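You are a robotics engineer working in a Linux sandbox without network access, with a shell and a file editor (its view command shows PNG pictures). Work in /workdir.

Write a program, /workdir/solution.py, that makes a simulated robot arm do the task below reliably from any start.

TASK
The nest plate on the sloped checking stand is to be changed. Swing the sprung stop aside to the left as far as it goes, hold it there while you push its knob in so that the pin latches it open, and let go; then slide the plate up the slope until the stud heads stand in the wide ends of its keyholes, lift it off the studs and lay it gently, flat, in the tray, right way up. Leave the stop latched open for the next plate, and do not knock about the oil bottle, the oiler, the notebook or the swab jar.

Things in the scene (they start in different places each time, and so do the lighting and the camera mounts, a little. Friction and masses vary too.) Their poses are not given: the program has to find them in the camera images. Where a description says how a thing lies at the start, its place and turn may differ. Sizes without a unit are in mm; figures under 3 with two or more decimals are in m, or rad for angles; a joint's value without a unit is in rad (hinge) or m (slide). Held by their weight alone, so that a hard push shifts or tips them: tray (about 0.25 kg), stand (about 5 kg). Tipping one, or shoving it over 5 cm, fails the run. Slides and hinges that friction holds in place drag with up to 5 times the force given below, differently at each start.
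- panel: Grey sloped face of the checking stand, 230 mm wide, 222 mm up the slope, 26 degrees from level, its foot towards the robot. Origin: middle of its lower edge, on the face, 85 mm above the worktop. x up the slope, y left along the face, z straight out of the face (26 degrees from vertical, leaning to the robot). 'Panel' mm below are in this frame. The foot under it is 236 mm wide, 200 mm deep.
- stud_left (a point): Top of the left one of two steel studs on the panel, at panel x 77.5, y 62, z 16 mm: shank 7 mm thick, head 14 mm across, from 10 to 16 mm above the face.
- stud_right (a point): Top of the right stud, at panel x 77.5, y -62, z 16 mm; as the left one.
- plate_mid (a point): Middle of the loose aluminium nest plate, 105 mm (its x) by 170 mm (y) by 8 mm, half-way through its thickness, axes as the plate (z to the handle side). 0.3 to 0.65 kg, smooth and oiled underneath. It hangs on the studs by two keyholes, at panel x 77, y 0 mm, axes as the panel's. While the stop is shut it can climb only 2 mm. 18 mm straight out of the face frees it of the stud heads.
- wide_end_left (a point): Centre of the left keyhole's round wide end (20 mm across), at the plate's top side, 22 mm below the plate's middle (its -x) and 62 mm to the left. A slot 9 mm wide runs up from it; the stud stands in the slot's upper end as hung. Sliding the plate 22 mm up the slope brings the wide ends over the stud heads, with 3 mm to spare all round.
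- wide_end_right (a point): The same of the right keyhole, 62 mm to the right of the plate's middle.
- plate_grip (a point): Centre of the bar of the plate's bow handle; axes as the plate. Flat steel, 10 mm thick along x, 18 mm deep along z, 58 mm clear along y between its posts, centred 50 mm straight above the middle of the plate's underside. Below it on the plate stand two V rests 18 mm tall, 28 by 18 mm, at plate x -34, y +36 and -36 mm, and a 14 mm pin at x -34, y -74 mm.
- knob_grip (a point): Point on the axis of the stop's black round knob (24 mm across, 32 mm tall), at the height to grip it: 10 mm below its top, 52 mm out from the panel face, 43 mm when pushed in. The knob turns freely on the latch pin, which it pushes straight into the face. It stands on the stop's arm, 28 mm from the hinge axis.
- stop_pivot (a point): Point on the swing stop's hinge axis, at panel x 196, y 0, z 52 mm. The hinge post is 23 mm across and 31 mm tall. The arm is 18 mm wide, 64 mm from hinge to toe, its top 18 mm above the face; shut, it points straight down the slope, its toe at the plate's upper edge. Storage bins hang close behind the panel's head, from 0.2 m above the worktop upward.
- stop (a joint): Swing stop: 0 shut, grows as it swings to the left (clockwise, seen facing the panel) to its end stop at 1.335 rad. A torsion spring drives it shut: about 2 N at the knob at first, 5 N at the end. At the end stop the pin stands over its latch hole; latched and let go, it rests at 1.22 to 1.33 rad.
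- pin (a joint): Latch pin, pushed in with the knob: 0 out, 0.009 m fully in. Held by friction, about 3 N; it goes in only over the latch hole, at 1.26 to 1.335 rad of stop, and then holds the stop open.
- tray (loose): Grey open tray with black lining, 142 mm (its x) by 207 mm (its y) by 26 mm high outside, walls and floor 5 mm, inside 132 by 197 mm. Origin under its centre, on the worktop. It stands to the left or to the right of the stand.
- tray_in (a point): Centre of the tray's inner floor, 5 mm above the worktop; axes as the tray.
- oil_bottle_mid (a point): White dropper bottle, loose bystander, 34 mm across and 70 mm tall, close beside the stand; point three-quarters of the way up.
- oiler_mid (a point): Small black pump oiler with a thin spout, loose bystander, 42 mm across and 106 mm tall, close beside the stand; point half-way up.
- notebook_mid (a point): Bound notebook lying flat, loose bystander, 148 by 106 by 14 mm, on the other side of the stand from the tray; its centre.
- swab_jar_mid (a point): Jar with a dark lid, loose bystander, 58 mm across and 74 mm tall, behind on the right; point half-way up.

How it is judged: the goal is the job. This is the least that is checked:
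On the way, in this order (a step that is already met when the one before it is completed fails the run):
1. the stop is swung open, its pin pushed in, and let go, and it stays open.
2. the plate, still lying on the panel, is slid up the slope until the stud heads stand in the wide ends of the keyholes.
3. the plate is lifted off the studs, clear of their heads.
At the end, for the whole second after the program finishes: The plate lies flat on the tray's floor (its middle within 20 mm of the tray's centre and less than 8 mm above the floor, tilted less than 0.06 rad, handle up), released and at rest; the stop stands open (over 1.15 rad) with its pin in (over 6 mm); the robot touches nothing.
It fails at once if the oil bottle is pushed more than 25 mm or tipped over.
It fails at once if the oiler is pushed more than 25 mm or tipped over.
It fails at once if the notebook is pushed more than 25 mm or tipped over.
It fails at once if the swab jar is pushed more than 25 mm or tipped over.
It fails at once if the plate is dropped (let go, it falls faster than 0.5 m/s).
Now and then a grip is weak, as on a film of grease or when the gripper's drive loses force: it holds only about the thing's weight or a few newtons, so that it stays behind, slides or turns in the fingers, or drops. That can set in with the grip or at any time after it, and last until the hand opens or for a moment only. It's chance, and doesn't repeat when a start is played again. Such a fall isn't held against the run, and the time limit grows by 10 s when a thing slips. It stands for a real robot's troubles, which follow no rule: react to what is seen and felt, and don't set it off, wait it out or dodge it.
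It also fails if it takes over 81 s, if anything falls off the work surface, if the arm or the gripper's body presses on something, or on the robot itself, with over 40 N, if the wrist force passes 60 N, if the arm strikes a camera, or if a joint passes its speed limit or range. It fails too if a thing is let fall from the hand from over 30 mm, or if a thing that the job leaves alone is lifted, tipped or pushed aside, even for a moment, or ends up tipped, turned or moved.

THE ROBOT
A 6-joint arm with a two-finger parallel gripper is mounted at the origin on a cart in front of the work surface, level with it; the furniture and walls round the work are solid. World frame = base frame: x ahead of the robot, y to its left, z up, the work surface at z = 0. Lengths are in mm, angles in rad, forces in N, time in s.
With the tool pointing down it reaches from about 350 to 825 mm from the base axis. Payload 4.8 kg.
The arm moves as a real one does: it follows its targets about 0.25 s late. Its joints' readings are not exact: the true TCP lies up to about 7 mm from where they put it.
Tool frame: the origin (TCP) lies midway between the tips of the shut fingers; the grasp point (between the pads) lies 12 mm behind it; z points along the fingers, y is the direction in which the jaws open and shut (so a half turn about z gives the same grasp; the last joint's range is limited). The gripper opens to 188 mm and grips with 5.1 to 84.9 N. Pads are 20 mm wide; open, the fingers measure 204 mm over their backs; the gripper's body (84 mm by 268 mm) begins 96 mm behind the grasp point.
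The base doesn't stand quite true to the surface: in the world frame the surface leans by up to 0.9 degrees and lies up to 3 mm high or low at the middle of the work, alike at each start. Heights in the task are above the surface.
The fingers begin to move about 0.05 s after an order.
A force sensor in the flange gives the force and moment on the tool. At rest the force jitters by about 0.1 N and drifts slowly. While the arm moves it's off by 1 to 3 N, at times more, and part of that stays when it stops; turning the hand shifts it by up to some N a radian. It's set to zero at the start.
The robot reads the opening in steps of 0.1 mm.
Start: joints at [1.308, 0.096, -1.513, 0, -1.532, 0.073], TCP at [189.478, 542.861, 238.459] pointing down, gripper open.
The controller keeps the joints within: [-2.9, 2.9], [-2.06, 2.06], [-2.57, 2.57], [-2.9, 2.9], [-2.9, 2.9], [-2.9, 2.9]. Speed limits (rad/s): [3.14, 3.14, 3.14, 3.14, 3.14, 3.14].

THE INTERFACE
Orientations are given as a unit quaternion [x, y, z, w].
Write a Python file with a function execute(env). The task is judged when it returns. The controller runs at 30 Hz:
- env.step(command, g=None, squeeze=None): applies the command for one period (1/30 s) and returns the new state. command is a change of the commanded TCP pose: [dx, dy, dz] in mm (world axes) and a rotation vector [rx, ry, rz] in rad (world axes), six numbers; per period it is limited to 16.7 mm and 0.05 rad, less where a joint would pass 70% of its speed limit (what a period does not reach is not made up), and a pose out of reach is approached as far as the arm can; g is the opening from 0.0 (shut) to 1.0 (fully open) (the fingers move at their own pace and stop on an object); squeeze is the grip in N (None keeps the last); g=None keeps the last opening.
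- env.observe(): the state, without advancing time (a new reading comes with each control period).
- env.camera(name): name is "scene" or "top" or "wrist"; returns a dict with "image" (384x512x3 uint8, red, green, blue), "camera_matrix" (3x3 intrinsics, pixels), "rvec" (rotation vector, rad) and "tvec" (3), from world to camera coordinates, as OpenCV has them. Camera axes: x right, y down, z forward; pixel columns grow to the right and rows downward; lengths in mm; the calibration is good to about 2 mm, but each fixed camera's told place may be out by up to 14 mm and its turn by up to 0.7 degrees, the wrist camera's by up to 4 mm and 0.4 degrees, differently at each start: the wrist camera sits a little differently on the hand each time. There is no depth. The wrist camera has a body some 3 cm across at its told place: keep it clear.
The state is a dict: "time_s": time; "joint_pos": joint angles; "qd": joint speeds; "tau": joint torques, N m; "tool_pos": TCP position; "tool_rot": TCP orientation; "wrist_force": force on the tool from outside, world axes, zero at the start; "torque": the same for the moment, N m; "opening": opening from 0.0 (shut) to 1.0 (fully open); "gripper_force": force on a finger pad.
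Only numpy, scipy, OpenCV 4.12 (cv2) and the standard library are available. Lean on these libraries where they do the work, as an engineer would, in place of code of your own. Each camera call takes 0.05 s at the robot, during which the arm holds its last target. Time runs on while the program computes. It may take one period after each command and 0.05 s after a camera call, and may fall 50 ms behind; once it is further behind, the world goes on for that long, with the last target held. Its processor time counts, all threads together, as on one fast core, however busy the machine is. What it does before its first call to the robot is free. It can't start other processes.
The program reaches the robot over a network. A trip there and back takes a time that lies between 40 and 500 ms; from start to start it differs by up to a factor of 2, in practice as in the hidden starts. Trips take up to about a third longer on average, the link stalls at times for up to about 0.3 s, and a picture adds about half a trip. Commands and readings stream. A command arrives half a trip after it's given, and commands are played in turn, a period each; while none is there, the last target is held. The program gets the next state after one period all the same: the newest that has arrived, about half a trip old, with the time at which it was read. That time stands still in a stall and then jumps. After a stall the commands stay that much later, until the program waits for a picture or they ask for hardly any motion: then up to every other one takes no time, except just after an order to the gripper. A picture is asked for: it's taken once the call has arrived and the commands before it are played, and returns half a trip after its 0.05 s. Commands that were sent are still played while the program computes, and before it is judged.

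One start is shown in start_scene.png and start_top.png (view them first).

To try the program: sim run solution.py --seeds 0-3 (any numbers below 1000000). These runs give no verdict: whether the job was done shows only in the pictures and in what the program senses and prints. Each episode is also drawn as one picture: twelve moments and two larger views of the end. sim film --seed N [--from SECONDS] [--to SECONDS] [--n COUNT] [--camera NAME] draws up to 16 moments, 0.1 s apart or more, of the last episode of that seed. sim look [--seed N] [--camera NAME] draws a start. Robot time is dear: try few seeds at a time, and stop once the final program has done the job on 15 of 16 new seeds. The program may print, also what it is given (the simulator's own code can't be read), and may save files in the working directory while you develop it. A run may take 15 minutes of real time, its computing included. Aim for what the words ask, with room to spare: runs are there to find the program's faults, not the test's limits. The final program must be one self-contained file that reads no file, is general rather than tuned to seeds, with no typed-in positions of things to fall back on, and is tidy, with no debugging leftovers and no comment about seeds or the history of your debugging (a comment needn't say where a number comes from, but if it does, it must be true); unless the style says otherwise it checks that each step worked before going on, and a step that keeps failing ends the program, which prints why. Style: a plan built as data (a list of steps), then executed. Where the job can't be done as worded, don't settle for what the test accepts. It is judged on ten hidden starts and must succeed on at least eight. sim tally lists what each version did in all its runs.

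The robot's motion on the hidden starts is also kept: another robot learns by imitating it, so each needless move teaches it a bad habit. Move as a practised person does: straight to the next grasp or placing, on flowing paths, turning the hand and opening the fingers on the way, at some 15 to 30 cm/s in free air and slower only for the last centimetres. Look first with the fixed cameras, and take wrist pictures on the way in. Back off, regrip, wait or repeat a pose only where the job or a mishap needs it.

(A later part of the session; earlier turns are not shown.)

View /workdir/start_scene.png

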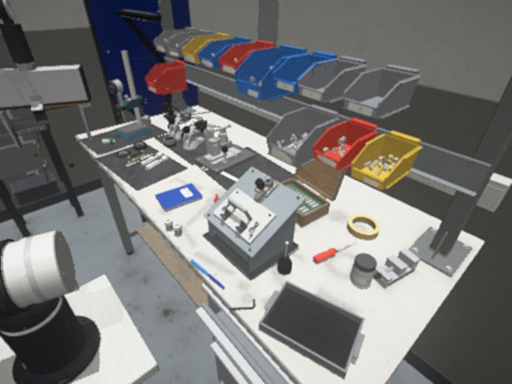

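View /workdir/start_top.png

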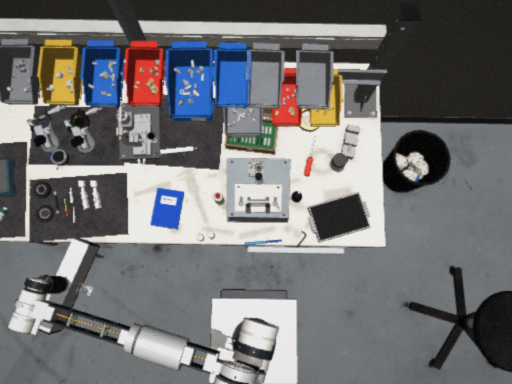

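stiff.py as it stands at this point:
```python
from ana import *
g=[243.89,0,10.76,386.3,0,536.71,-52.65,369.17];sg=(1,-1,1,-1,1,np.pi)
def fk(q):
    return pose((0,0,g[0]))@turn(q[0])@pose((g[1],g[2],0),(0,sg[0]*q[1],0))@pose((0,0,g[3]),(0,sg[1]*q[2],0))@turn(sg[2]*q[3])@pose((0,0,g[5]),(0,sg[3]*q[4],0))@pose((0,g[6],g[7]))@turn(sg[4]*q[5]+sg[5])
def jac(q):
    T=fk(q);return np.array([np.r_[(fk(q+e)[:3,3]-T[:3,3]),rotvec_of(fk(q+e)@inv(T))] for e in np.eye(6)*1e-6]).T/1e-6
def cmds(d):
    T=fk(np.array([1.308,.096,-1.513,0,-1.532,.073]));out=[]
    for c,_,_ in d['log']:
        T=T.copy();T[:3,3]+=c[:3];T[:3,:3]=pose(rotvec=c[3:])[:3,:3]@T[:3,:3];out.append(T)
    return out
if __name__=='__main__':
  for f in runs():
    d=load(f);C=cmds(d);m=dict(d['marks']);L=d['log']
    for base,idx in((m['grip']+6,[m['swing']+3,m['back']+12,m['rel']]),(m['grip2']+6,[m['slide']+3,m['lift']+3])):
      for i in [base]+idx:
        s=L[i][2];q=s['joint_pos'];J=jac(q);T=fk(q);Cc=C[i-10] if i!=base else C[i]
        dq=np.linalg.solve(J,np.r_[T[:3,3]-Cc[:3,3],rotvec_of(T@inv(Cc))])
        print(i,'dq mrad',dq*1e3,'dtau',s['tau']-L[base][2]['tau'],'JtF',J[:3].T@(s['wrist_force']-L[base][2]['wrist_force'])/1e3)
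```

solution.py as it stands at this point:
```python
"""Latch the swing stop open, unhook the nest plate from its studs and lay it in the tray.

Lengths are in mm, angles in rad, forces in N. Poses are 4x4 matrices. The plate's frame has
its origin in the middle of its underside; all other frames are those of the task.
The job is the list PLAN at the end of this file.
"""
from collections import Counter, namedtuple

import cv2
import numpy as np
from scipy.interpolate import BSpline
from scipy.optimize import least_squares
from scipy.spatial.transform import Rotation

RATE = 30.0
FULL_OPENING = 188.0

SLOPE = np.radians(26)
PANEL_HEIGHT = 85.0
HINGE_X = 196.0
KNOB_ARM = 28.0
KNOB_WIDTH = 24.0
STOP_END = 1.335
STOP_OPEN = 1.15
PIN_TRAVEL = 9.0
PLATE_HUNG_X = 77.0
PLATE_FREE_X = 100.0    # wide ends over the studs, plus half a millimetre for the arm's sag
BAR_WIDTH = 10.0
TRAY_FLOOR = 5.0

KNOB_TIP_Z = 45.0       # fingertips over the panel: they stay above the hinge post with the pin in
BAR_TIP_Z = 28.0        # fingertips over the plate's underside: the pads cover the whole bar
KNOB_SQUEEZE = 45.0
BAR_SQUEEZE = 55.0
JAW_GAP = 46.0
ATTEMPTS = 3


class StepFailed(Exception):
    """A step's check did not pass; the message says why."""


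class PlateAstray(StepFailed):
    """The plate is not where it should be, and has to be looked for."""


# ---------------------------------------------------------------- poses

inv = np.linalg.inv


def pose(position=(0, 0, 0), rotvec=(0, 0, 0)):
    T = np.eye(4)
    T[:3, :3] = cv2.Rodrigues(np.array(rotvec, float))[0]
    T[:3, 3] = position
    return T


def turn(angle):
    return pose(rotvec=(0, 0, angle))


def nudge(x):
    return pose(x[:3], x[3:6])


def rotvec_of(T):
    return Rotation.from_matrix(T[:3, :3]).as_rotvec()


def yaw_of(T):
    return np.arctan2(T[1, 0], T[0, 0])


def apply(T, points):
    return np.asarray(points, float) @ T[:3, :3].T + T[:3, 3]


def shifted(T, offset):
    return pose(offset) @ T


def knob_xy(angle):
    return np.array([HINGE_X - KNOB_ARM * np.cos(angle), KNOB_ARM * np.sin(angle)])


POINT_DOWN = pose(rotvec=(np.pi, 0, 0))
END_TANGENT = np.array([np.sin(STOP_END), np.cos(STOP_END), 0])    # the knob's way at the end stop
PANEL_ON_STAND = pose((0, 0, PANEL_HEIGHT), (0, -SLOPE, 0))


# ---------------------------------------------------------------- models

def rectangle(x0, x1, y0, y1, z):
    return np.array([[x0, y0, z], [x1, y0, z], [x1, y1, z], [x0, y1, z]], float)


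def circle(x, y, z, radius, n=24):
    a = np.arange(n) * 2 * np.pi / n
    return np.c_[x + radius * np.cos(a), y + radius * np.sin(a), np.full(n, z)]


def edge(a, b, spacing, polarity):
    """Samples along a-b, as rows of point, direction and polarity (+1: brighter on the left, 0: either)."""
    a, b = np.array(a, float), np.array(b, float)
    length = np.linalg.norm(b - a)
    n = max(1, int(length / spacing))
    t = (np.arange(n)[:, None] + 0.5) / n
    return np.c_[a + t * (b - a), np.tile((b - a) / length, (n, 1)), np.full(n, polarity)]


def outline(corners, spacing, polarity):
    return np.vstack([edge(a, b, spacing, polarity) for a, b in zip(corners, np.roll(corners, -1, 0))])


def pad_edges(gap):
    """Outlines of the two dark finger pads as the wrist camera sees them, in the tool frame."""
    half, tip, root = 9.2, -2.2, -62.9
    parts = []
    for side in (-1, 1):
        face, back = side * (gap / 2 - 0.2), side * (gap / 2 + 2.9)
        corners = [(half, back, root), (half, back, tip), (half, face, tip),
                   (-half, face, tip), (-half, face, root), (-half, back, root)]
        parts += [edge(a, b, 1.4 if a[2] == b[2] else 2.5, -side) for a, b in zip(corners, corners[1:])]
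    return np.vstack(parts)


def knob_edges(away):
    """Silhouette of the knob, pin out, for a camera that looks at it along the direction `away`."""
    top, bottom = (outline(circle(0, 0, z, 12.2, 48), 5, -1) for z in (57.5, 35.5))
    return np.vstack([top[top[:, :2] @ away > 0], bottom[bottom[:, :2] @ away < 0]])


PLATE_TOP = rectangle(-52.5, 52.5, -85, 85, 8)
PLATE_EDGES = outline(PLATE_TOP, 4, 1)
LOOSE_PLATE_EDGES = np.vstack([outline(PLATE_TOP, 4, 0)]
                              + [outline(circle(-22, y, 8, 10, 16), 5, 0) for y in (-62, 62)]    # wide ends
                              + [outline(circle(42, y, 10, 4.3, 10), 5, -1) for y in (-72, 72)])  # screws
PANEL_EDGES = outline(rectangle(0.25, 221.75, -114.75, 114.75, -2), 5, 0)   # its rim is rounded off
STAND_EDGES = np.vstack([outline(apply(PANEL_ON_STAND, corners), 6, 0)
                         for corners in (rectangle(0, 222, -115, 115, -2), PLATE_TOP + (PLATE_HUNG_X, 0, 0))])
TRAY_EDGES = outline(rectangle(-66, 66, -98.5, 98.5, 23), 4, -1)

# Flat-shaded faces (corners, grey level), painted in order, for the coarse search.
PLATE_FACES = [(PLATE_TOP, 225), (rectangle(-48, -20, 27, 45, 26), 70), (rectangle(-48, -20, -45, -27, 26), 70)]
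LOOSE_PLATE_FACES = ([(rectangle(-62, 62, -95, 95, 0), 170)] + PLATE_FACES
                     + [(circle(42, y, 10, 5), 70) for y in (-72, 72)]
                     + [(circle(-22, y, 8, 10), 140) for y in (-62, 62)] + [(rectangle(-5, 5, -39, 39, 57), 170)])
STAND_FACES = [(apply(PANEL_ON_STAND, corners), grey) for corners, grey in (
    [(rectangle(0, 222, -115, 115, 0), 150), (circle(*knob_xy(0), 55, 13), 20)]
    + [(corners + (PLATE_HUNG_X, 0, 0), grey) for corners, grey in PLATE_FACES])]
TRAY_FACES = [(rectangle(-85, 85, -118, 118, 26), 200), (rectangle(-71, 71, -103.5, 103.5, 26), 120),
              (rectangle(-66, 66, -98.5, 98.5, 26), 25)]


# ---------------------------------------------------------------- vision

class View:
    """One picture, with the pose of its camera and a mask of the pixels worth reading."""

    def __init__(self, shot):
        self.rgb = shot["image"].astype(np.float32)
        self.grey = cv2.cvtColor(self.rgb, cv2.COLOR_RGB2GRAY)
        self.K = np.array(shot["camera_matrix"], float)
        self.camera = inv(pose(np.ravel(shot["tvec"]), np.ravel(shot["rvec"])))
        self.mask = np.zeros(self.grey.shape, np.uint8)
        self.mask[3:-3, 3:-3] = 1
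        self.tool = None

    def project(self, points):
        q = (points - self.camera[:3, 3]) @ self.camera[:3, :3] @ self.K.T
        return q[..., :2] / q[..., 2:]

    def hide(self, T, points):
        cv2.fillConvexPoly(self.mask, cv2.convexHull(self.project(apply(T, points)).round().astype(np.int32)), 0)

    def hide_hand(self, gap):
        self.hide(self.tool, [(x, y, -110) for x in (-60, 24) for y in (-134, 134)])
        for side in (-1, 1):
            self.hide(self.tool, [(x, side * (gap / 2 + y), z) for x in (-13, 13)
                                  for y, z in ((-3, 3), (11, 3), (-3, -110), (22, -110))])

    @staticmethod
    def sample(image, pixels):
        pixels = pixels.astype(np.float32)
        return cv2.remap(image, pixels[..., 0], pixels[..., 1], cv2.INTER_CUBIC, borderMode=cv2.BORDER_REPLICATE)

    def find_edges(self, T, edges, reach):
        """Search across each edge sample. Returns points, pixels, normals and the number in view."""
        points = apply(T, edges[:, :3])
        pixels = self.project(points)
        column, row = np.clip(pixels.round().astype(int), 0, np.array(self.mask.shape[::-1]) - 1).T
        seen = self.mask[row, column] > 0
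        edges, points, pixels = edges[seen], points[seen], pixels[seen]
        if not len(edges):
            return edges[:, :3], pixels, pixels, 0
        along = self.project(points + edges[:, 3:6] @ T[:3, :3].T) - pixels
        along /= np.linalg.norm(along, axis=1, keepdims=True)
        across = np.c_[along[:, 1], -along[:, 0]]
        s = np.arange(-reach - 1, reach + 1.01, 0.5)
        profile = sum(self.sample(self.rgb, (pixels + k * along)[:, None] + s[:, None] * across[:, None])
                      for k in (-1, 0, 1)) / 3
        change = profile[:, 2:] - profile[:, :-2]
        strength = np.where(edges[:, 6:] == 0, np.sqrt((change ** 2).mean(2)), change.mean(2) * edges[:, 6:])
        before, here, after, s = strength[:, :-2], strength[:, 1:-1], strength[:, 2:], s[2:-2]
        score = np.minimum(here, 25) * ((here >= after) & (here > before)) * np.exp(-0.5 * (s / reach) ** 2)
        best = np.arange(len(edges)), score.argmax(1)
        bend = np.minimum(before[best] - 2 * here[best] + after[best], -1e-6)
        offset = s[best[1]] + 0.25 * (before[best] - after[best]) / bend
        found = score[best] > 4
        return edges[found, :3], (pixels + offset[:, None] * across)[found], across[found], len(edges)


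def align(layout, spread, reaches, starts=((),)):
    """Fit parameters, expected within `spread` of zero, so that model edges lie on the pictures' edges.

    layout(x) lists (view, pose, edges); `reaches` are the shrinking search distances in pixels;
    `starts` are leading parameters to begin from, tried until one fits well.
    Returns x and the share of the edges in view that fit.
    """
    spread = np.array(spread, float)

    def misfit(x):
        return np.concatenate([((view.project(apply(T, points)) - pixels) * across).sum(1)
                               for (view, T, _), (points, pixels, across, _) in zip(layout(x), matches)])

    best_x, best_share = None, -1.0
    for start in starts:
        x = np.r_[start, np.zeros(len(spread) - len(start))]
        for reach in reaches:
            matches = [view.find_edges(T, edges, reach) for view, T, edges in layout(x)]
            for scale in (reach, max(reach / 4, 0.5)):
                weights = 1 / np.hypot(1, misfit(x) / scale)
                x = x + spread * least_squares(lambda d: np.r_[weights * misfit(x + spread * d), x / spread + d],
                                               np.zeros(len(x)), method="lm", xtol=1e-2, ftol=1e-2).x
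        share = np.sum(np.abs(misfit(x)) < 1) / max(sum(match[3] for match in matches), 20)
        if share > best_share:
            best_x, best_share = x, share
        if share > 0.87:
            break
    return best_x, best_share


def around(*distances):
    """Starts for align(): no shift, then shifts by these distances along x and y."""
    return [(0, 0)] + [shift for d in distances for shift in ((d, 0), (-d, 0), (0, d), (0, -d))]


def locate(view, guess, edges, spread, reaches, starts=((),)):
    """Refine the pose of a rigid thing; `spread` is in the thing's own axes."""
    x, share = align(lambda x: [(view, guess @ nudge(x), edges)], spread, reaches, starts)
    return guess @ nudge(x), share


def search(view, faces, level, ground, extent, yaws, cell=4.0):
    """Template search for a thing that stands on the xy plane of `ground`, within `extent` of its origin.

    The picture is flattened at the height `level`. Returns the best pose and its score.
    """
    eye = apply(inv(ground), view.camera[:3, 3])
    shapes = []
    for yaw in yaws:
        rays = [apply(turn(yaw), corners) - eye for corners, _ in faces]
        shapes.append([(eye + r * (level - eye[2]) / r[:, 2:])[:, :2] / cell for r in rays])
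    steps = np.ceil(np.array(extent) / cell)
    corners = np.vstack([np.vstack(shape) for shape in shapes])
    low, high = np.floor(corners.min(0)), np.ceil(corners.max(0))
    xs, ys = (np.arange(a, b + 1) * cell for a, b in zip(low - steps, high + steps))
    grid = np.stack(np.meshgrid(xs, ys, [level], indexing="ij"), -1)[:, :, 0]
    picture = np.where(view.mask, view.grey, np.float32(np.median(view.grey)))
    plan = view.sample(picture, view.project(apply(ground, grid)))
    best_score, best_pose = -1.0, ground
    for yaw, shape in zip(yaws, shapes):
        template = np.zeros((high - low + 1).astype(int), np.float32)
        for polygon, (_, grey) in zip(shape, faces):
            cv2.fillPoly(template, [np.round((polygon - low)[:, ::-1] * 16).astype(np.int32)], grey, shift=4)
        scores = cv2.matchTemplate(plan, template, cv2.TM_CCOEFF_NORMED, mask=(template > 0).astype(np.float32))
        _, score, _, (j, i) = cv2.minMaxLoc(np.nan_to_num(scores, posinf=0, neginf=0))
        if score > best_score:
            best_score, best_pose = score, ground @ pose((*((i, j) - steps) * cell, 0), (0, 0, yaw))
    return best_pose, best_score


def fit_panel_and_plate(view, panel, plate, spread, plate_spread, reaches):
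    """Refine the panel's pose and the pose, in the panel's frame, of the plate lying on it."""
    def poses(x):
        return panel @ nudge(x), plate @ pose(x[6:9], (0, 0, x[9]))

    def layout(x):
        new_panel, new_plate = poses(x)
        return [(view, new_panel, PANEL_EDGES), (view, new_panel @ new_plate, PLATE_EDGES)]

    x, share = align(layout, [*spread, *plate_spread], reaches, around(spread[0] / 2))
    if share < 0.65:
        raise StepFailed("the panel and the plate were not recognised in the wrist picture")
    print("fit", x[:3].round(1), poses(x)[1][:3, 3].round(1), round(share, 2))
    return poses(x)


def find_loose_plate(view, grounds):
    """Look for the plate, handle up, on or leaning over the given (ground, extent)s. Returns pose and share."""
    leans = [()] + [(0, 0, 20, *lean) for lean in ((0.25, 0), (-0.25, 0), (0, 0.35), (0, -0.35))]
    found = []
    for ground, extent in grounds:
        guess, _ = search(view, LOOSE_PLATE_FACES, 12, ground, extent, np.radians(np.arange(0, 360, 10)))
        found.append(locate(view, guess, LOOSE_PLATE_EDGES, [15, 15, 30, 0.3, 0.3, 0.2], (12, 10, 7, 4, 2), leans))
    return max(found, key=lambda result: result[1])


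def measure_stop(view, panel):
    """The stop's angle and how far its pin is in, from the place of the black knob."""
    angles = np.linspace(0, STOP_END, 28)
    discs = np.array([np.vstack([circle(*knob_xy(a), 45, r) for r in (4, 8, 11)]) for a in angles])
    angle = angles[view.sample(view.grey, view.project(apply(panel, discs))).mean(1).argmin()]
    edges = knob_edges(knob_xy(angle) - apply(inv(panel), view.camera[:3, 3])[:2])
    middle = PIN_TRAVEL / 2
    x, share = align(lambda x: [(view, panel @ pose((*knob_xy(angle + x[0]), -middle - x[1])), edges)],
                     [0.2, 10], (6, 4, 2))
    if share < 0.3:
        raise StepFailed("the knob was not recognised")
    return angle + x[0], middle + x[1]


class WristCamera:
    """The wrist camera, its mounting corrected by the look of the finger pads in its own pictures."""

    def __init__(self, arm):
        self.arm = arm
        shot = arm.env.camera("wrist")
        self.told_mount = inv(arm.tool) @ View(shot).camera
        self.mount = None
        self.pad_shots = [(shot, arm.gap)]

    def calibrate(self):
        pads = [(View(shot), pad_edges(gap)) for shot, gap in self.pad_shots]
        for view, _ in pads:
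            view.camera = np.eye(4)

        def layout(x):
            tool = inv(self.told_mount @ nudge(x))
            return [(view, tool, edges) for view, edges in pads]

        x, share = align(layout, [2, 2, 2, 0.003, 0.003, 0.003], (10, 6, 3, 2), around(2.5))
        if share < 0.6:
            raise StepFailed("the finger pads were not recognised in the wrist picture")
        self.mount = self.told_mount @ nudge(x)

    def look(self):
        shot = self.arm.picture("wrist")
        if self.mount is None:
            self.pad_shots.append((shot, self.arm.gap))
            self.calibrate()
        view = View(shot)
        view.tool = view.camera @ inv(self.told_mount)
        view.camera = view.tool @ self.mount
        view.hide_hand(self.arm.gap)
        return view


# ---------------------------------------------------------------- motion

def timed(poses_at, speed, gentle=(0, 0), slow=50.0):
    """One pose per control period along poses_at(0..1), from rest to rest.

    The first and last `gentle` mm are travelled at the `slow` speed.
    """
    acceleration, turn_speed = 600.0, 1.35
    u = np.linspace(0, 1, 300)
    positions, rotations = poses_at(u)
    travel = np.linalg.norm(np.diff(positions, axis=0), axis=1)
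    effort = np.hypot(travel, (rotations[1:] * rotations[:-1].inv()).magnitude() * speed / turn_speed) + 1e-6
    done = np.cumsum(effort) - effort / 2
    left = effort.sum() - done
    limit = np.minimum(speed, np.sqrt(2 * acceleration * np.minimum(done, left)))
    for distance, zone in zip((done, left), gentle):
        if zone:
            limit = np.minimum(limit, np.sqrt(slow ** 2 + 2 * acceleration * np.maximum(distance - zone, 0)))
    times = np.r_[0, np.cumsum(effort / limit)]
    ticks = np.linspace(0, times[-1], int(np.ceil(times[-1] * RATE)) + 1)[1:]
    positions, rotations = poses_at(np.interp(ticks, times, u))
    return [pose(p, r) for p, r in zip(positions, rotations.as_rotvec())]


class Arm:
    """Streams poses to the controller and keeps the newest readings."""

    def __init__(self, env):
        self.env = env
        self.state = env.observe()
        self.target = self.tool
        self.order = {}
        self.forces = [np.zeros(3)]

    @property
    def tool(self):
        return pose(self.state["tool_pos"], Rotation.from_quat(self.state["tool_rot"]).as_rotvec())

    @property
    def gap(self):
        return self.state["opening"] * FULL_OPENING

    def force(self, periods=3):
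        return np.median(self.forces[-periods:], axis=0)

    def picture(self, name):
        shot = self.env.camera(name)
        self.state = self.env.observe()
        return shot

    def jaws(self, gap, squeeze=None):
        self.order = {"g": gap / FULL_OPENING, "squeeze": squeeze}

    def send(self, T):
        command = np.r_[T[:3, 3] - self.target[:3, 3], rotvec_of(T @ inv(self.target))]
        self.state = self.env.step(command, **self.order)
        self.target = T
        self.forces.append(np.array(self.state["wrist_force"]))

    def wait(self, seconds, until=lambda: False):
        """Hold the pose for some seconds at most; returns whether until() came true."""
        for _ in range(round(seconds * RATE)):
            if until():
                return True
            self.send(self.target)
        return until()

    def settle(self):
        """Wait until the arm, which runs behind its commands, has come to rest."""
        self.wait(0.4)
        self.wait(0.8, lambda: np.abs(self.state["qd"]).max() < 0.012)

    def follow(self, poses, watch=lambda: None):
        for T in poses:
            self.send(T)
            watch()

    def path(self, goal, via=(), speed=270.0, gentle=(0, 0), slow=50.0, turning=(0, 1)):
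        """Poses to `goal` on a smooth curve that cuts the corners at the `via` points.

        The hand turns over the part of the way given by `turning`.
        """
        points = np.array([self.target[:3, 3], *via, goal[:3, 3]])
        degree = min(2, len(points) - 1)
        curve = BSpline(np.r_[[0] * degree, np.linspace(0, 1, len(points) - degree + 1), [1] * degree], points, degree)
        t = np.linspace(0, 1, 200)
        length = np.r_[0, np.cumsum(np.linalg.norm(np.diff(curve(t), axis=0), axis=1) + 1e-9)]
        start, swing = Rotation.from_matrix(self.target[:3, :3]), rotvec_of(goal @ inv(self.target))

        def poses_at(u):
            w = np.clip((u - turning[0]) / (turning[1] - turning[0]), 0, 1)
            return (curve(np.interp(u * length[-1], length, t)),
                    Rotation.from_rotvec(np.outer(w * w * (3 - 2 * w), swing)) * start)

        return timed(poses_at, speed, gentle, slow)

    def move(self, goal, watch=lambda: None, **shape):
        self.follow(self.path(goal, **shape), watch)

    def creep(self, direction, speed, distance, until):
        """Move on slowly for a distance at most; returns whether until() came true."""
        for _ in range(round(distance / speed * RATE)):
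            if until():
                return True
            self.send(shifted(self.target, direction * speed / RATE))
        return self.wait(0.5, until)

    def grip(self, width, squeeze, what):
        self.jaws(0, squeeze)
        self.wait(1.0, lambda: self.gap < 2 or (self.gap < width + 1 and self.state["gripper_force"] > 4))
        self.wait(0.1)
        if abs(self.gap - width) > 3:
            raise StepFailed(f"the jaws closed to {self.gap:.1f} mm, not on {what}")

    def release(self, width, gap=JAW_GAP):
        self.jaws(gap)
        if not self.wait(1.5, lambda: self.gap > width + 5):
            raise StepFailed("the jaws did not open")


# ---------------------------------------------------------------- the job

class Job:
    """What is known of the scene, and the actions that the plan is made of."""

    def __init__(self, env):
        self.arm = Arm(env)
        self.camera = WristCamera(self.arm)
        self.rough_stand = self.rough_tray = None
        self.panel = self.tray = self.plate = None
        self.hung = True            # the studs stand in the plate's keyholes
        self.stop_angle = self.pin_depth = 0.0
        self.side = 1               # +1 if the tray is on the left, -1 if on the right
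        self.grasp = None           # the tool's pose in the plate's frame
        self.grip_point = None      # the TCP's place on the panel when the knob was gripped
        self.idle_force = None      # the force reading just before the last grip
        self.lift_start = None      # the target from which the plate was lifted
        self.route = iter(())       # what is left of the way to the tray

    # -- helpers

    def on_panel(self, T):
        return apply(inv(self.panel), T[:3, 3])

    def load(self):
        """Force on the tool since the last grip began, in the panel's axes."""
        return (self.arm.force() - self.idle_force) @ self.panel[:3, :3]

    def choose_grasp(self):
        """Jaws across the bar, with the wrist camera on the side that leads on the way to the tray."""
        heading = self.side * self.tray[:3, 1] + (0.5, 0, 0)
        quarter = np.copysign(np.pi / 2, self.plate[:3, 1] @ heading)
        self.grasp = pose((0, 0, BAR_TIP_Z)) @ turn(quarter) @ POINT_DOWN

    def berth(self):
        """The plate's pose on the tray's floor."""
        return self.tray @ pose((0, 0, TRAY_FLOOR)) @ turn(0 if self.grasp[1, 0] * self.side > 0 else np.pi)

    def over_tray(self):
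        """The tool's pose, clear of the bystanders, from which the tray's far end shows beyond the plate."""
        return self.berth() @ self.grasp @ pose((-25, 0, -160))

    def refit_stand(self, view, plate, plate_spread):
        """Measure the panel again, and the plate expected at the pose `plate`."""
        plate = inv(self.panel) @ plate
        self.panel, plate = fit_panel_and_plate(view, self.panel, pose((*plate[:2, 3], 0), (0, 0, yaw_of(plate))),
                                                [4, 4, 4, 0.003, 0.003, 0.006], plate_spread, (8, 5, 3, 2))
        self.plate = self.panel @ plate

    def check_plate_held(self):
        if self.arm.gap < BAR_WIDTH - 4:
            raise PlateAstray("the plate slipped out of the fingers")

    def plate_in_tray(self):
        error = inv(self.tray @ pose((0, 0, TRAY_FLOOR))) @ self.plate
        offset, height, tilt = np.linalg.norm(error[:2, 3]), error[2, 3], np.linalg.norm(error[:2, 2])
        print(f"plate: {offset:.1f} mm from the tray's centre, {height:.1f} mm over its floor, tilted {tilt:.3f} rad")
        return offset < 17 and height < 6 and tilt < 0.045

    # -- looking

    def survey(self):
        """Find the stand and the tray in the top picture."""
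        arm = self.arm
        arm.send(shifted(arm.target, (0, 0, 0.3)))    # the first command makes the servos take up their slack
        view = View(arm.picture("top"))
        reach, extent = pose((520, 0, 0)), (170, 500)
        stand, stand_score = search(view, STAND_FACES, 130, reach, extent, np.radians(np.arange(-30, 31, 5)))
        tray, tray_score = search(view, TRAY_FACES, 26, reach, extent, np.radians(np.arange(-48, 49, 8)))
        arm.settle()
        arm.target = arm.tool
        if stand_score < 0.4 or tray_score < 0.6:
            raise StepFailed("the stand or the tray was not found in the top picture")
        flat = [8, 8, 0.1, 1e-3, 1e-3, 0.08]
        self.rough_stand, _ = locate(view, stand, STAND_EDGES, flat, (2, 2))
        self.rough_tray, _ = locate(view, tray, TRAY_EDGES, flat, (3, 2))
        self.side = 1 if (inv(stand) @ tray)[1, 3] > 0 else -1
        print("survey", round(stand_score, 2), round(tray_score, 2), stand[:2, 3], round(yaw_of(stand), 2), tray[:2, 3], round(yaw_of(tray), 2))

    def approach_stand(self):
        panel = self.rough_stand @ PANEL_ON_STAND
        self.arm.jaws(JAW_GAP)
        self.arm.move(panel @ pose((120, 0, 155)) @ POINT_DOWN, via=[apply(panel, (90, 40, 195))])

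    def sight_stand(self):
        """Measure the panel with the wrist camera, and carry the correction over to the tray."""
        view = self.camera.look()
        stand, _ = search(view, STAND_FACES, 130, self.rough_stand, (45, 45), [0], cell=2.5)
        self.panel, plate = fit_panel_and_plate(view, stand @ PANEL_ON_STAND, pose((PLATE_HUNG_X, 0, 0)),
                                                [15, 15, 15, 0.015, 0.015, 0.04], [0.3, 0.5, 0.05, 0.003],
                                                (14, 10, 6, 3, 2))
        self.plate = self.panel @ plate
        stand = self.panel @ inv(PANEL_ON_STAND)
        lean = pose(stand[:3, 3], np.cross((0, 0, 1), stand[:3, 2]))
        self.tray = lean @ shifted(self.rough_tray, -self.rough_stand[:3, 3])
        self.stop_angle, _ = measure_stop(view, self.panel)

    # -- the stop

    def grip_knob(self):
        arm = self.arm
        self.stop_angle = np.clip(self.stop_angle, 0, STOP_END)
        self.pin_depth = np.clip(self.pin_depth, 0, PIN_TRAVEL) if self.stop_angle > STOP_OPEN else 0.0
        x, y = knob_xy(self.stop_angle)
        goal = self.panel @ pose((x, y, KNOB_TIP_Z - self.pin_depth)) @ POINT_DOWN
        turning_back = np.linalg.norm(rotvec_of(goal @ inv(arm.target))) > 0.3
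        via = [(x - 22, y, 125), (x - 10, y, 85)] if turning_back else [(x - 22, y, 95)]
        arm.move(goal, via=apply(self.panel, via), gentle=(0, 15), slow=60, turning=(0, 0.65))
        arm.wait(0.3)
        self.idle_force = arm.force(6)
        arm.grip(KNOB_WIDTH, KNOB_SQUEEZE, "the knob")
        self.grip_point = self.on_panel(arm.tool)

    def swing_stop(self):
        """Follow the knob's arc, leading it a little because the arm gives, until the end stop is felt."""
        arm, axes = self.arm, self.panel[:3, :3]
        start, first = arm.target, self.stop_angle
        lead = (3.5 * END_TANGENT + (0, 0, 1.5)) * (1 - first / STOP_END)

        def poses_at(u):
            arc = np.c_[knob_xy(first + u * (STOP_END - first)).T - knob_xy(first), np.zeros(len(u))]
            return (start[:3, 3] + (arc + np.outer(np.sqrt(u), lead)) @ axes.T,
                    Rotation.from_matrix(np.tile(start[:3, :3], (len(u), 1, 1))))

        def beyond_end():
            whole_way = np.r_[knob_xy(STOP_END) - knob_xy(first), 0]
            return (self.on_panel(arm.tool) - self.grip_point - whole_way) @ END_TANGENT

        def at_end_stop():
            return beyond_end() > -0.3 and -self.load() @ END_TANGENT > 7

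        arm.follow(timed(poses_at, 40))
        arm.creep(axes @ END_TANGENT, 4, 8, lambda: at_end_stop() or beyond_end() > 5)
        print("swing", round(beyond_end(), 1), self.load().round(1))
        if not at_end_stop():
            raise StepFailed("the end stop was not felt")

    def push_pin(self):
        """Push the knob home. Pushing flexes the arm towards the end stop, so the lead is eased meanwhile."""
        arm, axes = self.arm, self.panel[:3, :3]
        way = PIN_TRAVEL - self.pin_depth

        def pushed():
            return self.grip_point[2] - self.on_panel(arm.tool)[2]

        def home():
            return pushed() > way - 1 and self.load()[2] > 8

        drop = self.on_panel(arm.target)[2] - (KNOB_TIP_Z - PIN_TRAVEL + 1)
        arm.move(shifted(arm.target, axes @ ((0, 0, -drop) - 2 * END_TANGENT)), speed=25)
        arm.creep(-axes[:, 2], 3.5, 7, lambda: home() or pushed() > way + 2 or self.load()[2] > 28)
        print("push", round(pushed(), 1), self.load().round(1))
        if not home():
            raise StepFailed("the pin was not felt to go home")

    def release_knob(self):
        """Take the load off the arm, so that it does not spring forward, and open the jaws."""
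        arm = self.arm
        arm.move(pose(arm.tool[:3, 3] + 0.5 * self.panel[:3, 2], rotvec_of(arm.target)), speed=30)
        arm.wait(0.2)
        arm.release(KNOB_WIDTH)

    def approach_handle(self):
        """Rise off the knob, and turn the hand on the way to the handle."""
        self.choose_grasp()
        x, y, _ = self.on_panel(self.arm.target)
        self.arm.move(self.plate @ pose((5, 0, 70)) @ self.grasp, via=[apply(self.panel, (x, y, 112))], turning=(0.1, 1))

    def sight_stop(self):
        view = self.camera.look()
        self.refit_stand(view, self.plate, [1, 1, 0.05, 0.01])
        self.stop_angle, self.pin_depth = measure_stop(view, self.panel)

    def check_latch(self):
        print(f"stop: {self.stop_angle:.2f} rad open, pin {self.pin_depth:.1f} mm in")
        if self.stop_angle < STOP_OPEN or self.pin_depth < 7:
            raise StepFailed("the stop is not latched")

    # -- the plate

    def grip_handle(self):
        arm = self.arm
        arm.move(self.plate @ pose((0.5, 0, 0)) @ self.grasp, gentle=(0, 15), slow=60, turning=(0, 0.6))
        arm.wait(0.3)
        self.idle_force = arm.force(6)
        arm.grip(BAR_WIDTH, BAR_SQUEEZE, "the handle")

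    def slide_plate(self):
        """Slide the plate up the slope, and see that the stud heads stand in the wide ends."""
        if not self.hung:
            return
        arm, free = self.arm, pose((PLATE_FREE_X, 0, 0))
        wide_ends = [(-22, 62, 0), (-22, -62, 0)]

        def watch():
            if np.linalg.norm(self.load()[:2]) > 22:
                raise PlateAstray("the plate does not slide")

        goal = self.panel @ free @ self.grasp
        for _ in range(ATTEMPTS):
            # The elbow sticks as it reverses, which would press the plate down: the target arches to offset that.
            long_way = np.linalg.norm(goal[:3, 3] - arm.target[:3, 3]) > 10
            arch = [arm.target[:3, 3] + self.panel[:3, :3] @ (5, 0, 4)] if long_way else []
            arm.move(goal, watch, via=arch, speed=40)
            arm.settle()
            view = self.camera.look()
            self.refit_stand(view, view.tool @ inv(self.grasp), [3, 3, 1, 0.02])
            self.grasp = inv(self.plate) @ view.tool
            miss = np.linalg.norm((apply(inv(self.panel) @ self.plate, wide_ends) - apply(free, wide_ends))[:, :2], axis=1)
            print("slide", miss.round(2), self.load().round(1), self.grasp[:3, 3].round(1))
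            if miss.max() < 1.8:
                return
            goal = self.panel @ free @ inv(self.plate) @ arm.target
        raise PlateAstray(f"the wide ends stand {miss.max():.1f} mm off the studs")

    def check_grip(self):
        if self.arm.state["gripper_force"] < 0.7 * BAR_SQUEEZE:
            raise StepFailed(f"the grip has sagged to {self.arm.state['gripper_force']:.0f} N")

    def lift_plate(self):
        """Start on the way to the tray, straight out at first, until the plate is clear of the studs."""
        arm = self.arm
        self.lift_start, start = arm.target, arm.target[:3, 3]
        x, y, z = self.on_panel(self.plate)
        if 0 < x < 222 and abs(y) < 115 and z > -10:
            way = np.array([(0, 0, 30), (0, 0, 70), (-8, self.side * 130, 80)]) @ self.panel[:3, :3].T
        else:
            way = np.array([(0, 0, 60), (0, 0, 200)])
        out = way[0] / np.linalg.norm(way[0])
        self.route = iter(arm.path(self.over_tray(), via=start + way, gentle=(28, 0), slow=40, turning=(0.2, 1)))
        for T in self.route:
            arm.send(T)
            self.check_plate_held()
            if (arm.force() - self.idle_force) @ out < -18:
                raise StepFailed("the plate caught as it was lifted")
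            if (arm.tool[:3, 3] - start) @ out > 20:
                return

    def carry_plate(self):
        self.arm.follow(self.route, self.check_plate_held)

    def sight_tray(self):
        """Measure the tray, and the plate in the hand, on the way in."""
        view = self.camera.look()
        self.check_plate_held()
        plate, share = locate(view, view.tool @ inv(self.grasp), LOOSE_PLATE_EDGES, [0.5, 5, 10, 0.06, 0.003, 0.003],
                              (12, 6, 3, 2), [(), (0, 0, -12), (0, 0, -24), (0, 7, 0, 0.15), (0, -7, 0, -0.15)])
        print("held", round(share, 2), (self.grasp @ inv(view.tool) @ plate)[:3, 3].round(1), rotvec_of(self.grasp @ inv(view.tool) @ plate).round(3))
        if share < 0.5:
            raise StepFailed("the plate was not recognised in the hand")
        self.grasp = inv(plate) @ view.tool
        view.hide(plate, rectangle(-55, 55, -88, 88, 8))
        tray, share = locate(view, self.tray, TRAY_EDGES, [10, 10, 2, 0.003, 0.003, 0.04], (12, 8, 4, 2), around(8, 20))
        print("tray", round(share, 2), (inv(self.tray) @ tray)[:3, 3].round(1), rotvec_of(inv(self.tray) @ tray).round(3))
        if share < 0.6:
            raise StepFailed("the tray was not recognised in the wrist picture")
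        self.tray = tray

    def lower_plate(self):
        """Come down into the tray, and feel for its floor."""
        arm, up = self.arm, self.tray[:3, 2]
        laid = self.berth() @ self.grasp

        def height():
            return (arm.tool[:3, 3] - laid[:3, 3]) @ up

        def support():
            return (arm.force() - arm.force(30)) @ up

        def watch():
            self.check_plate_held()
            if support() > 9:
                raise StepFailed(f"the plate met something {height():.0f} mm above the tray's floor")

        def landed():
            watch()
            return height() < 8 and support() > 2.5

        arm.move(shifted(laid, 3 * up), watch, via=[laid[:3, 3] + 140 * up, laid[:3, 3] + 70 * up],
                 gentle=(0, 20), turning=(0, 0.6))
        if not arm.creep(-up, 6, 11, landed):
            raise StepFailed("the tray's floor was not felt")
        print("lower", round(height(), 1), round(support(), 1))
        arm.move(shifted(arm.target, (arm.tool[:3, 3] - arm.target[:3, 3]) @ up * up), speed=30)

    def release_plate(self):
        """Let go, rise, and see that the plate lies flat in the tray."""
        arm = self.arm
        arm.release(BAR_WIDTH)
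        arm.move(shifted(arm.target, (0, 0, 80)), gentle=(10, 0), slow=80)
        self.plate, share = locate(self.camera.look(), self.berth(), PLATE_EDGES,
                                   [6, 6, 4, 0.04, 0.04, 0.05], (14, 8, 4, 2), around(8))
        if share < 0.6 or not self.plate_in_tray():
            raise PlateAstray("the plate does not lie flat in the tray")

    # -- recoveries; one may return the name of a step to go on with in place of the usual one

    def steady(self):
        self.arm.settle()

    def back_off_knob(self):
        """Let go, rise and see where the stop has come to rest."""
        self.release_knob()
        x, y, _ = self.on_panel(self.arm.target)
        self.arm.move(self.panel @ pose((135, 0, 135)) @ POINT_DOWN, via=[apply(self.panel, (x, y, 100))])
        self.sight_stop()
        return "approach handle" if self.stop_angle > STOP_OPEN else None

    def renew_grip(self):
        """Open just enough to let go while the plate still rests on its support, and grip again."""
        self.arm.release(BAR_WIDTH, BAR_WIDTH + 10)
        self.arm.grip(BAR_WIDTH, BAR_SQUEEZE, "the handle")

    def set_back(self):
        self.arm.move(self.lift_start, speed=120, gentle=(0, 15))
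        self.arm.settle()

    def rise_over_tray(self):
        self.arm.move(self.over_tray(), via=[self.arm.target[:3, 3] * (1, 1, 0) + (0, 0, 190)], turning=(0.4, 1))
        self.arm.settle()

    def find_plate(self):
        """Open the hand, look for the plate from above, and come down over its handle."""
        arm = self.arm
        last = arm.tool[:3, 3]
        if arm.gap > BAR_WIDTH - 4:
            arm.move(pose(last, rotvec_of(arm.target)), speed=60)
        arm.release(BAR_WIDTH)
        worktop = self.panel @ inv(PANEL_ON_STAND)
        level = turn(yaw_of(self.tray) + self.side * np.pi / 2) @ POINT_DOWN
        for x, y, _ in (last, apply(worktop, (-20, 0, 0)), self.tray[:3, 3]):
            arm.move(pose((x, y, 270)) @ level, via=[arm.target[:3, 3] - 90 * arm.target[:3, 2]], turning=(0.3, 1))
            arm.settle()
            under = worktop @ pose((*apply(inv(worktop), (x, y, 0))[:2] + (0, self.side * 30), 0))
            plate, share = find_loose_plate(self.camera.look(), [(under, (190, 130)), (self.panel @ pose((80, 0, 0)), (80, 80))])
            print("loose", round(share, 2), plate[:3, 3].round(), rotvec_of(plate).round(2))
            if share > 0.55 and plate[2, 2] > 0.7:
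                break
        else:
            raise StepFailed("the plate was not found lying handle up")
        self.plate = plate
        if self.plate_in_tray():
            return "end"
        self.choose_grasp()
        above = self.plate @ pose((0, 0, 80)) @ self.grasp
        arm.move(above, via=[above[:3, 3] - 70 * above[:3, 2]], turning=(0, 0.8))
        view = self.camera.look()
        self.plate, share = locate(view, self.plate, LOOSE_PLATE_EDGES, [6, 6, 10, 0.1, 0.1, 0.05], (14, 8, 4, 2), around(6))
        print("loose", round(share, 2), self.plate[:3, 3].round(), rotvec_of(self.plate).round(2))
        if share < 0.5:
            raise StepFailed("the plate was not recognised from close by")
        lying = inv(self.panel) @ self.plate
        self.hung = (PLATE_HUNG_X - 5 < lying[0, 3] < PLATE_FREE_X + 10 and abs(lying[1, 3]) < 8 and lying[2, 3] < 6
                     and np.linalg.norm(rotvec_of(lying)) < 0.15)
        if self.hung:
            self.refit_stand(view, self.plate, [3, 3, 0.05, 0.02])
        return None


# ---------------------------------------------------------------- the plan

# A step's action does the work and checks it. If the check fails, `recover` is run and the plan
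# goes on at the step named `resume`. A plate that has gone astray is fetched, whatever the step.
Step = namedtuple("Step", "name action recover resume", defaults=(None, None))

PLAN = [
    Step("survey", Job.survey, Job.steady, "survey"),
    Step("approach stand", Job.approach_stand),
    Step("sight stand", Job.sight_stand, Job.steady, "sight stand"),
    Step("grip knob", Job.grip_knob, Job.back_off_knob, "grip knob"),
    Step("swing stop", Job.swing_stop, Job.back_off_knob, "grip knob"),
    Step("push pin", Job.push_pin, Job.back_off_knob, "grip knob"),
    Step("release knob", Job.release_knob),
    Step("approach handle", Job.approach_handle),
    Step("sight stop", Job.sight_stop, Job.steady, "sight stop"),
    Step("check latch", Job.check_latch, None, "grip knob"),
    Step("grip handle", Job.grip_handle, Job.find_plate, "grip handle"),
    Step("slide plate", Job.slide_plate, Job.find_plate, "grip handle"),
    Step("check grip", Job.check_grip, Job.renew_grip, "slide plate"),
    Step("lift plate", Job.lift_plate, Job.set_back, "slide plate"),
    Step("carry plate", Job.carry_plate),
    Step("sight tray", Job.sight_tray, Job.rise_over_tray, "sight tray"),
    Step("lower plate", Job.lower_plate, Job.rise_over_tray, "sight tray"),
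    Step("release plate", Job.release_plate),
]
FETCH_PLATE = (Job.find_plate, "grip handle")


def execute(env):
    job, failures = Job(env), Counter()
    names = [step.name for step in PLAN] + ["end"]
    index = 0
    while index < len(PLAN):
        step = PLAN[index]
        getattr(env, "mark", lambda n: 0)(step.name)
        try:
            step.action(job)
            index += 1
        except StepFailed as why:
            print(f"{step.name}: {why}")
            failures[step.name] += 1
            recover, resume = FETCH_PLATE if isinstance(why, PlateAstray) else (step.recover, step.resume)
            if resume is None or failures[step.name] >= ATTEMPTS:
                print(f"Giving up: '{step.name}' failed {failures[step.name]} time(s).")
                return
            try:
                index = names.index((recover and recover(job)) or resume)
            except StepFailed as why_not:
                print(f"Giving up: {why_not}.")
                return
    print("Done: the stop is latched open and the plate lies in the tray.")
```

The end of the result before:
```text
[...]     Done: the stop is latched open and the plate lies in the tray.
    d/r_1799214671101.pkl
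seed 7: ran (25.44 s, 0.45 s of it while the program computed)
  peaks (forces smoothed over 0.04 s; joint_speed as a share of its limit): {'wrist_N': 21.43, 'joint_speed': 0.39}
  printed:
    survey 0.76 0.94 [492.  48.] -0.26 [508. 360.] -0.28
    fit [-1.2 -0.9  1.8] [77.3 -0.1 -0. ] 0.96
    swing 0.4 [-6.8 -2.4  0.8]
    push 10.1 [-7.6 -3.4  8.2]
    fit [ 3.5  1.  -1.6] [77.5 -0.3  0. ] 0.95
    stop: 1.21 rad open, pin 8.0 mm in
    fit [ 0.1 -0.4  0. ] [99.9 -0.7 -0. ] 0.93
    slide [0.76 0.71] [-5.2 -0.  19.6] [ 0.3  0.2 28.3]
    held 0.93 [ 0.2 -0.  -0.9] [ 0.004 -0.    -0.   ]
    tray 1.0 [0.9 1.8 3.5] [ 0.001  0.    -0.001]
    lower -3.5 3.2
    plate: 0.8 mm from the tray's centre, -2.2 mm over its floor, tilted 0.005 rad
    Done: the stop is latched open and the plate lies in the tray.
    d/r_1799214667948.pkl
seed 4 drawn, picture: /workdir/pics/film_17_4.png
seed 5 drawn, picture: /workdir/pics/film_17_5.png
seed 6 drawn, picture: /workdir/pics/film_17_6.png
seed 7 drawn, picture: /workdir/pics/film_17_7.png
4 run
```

```bash
cd /workdir; cat >> stiff.py <<'E'
def qcmds(d):
    q=np.array([1.308,.096,-1.513,0,-1.532,.073]);out=[]
    for T in cmds(d):
        for _ in range(2):
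            F=fk(q);q=q+np.linalg.solve(jac(q),np.r_[T[:3,3]-F[:3,3],rotvec_of(T@inv(F))])
        out.append(q)
    return np.array(out)
E
cat > pl.py <<'E'
from stiff import *
import sys
def plot(series,t,title,w=950,h=230,marks=()):
    im=np.full((h,w,3),255,np.uint8);lo=min(s.min() for s in series);hi=max(s.max() for s in series)+1e-9
    X=lambda x:((x-t[0])/(t[-1]-t[0])*(w-50)+45).astype(int);Y=lambda y:(h-8-(np.array(y)-lo)/(hi-lo)*(h-16)).astype(int)
    for v in np.linspace(lo,hi,5): cv2.line(im,(45,int(Y(v))),(w,int(Y(v))),(225,)*3);cv2.putText(im,'%.1f'%v,(0,int(Y(v))+4),0,.38,(0,0,0))
    for x in np.arange(np.ceil(t[0]),t[-1]): cv2.line(im,(int(X(x)),0),(int(X(x)),h),(225,)*3)
    for n,x in marks:
        if t[0]<=x<=t[-1]: cv2.line(im,(int(X(x)),0),(int(X(x)),h),(150,)*3);cv2.putText(im,n,(int(X(x)),h-4),0,.35,(0,0,0))
    for s,c in zip(series,[(0,0,220),(0,150,0),(220,0,0),(120,120,255),(100,220,100),(255,160,120)]): cv2.polylines(im,[np.c_[X(t),Y(s)].astype(np.int32)],False,c,1,cv2.LINE_AA)
    cv2.putText(im,title,(60,14),0,.5,(0,0,0));return im
if __name__=='__main__':
    d=load(sys.argv[1]);L=d['log'];Q=qcmds(d);mk=d['marks'];a=[i for n,i in mk if n==sys.argv[2]][0];b=a+int(sys.argv[3])
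    t=np.array([s['time_s'] for _,_,s in L]);q=np.array([s['joint_pos'] for _,_,s in L]);tau=np.array([s['tau'] for _,_,s in L]);F=np.array([s['wrist_force'] for _,_,s in L])
    M=[(n,t[min(i,len(t)-1)]) for n,i in mk];rows=[];sl=slice(a,b)
    for j in range(5): rows.append(np.hstack([plot([(Q[sl,j]-Q[a,j])*1e3,(q[sl,j]-Q[a,j])*1e3],t[sl],f'q{j+1} cmd/read mrad',marks=M),plot([tau[sl,j]],t[sl],'tau')]))
    R=fk(q[a])[:3,:3];p=np.array([s['tool_pos'] for _,_,s in L]);C=np.array([T[:3,3] for T in cmds(d)])
    rows.append(np.hstack([plot(list(np.clip((p[sl]-C[a])@R,-30,30).T)+list(np.clip((C[sl]-C[a])@R,-30,30).T),t[sl],'pos'),plot(list(((F[sl]-F[a])@R).T),t[sl],'force')]))
    cv2.imwrite('m.png',np.vstack(rows))
E
python3 pl.py d/r_1799214715571.pkl "slide plate" 150
```

View /workdir/m.png

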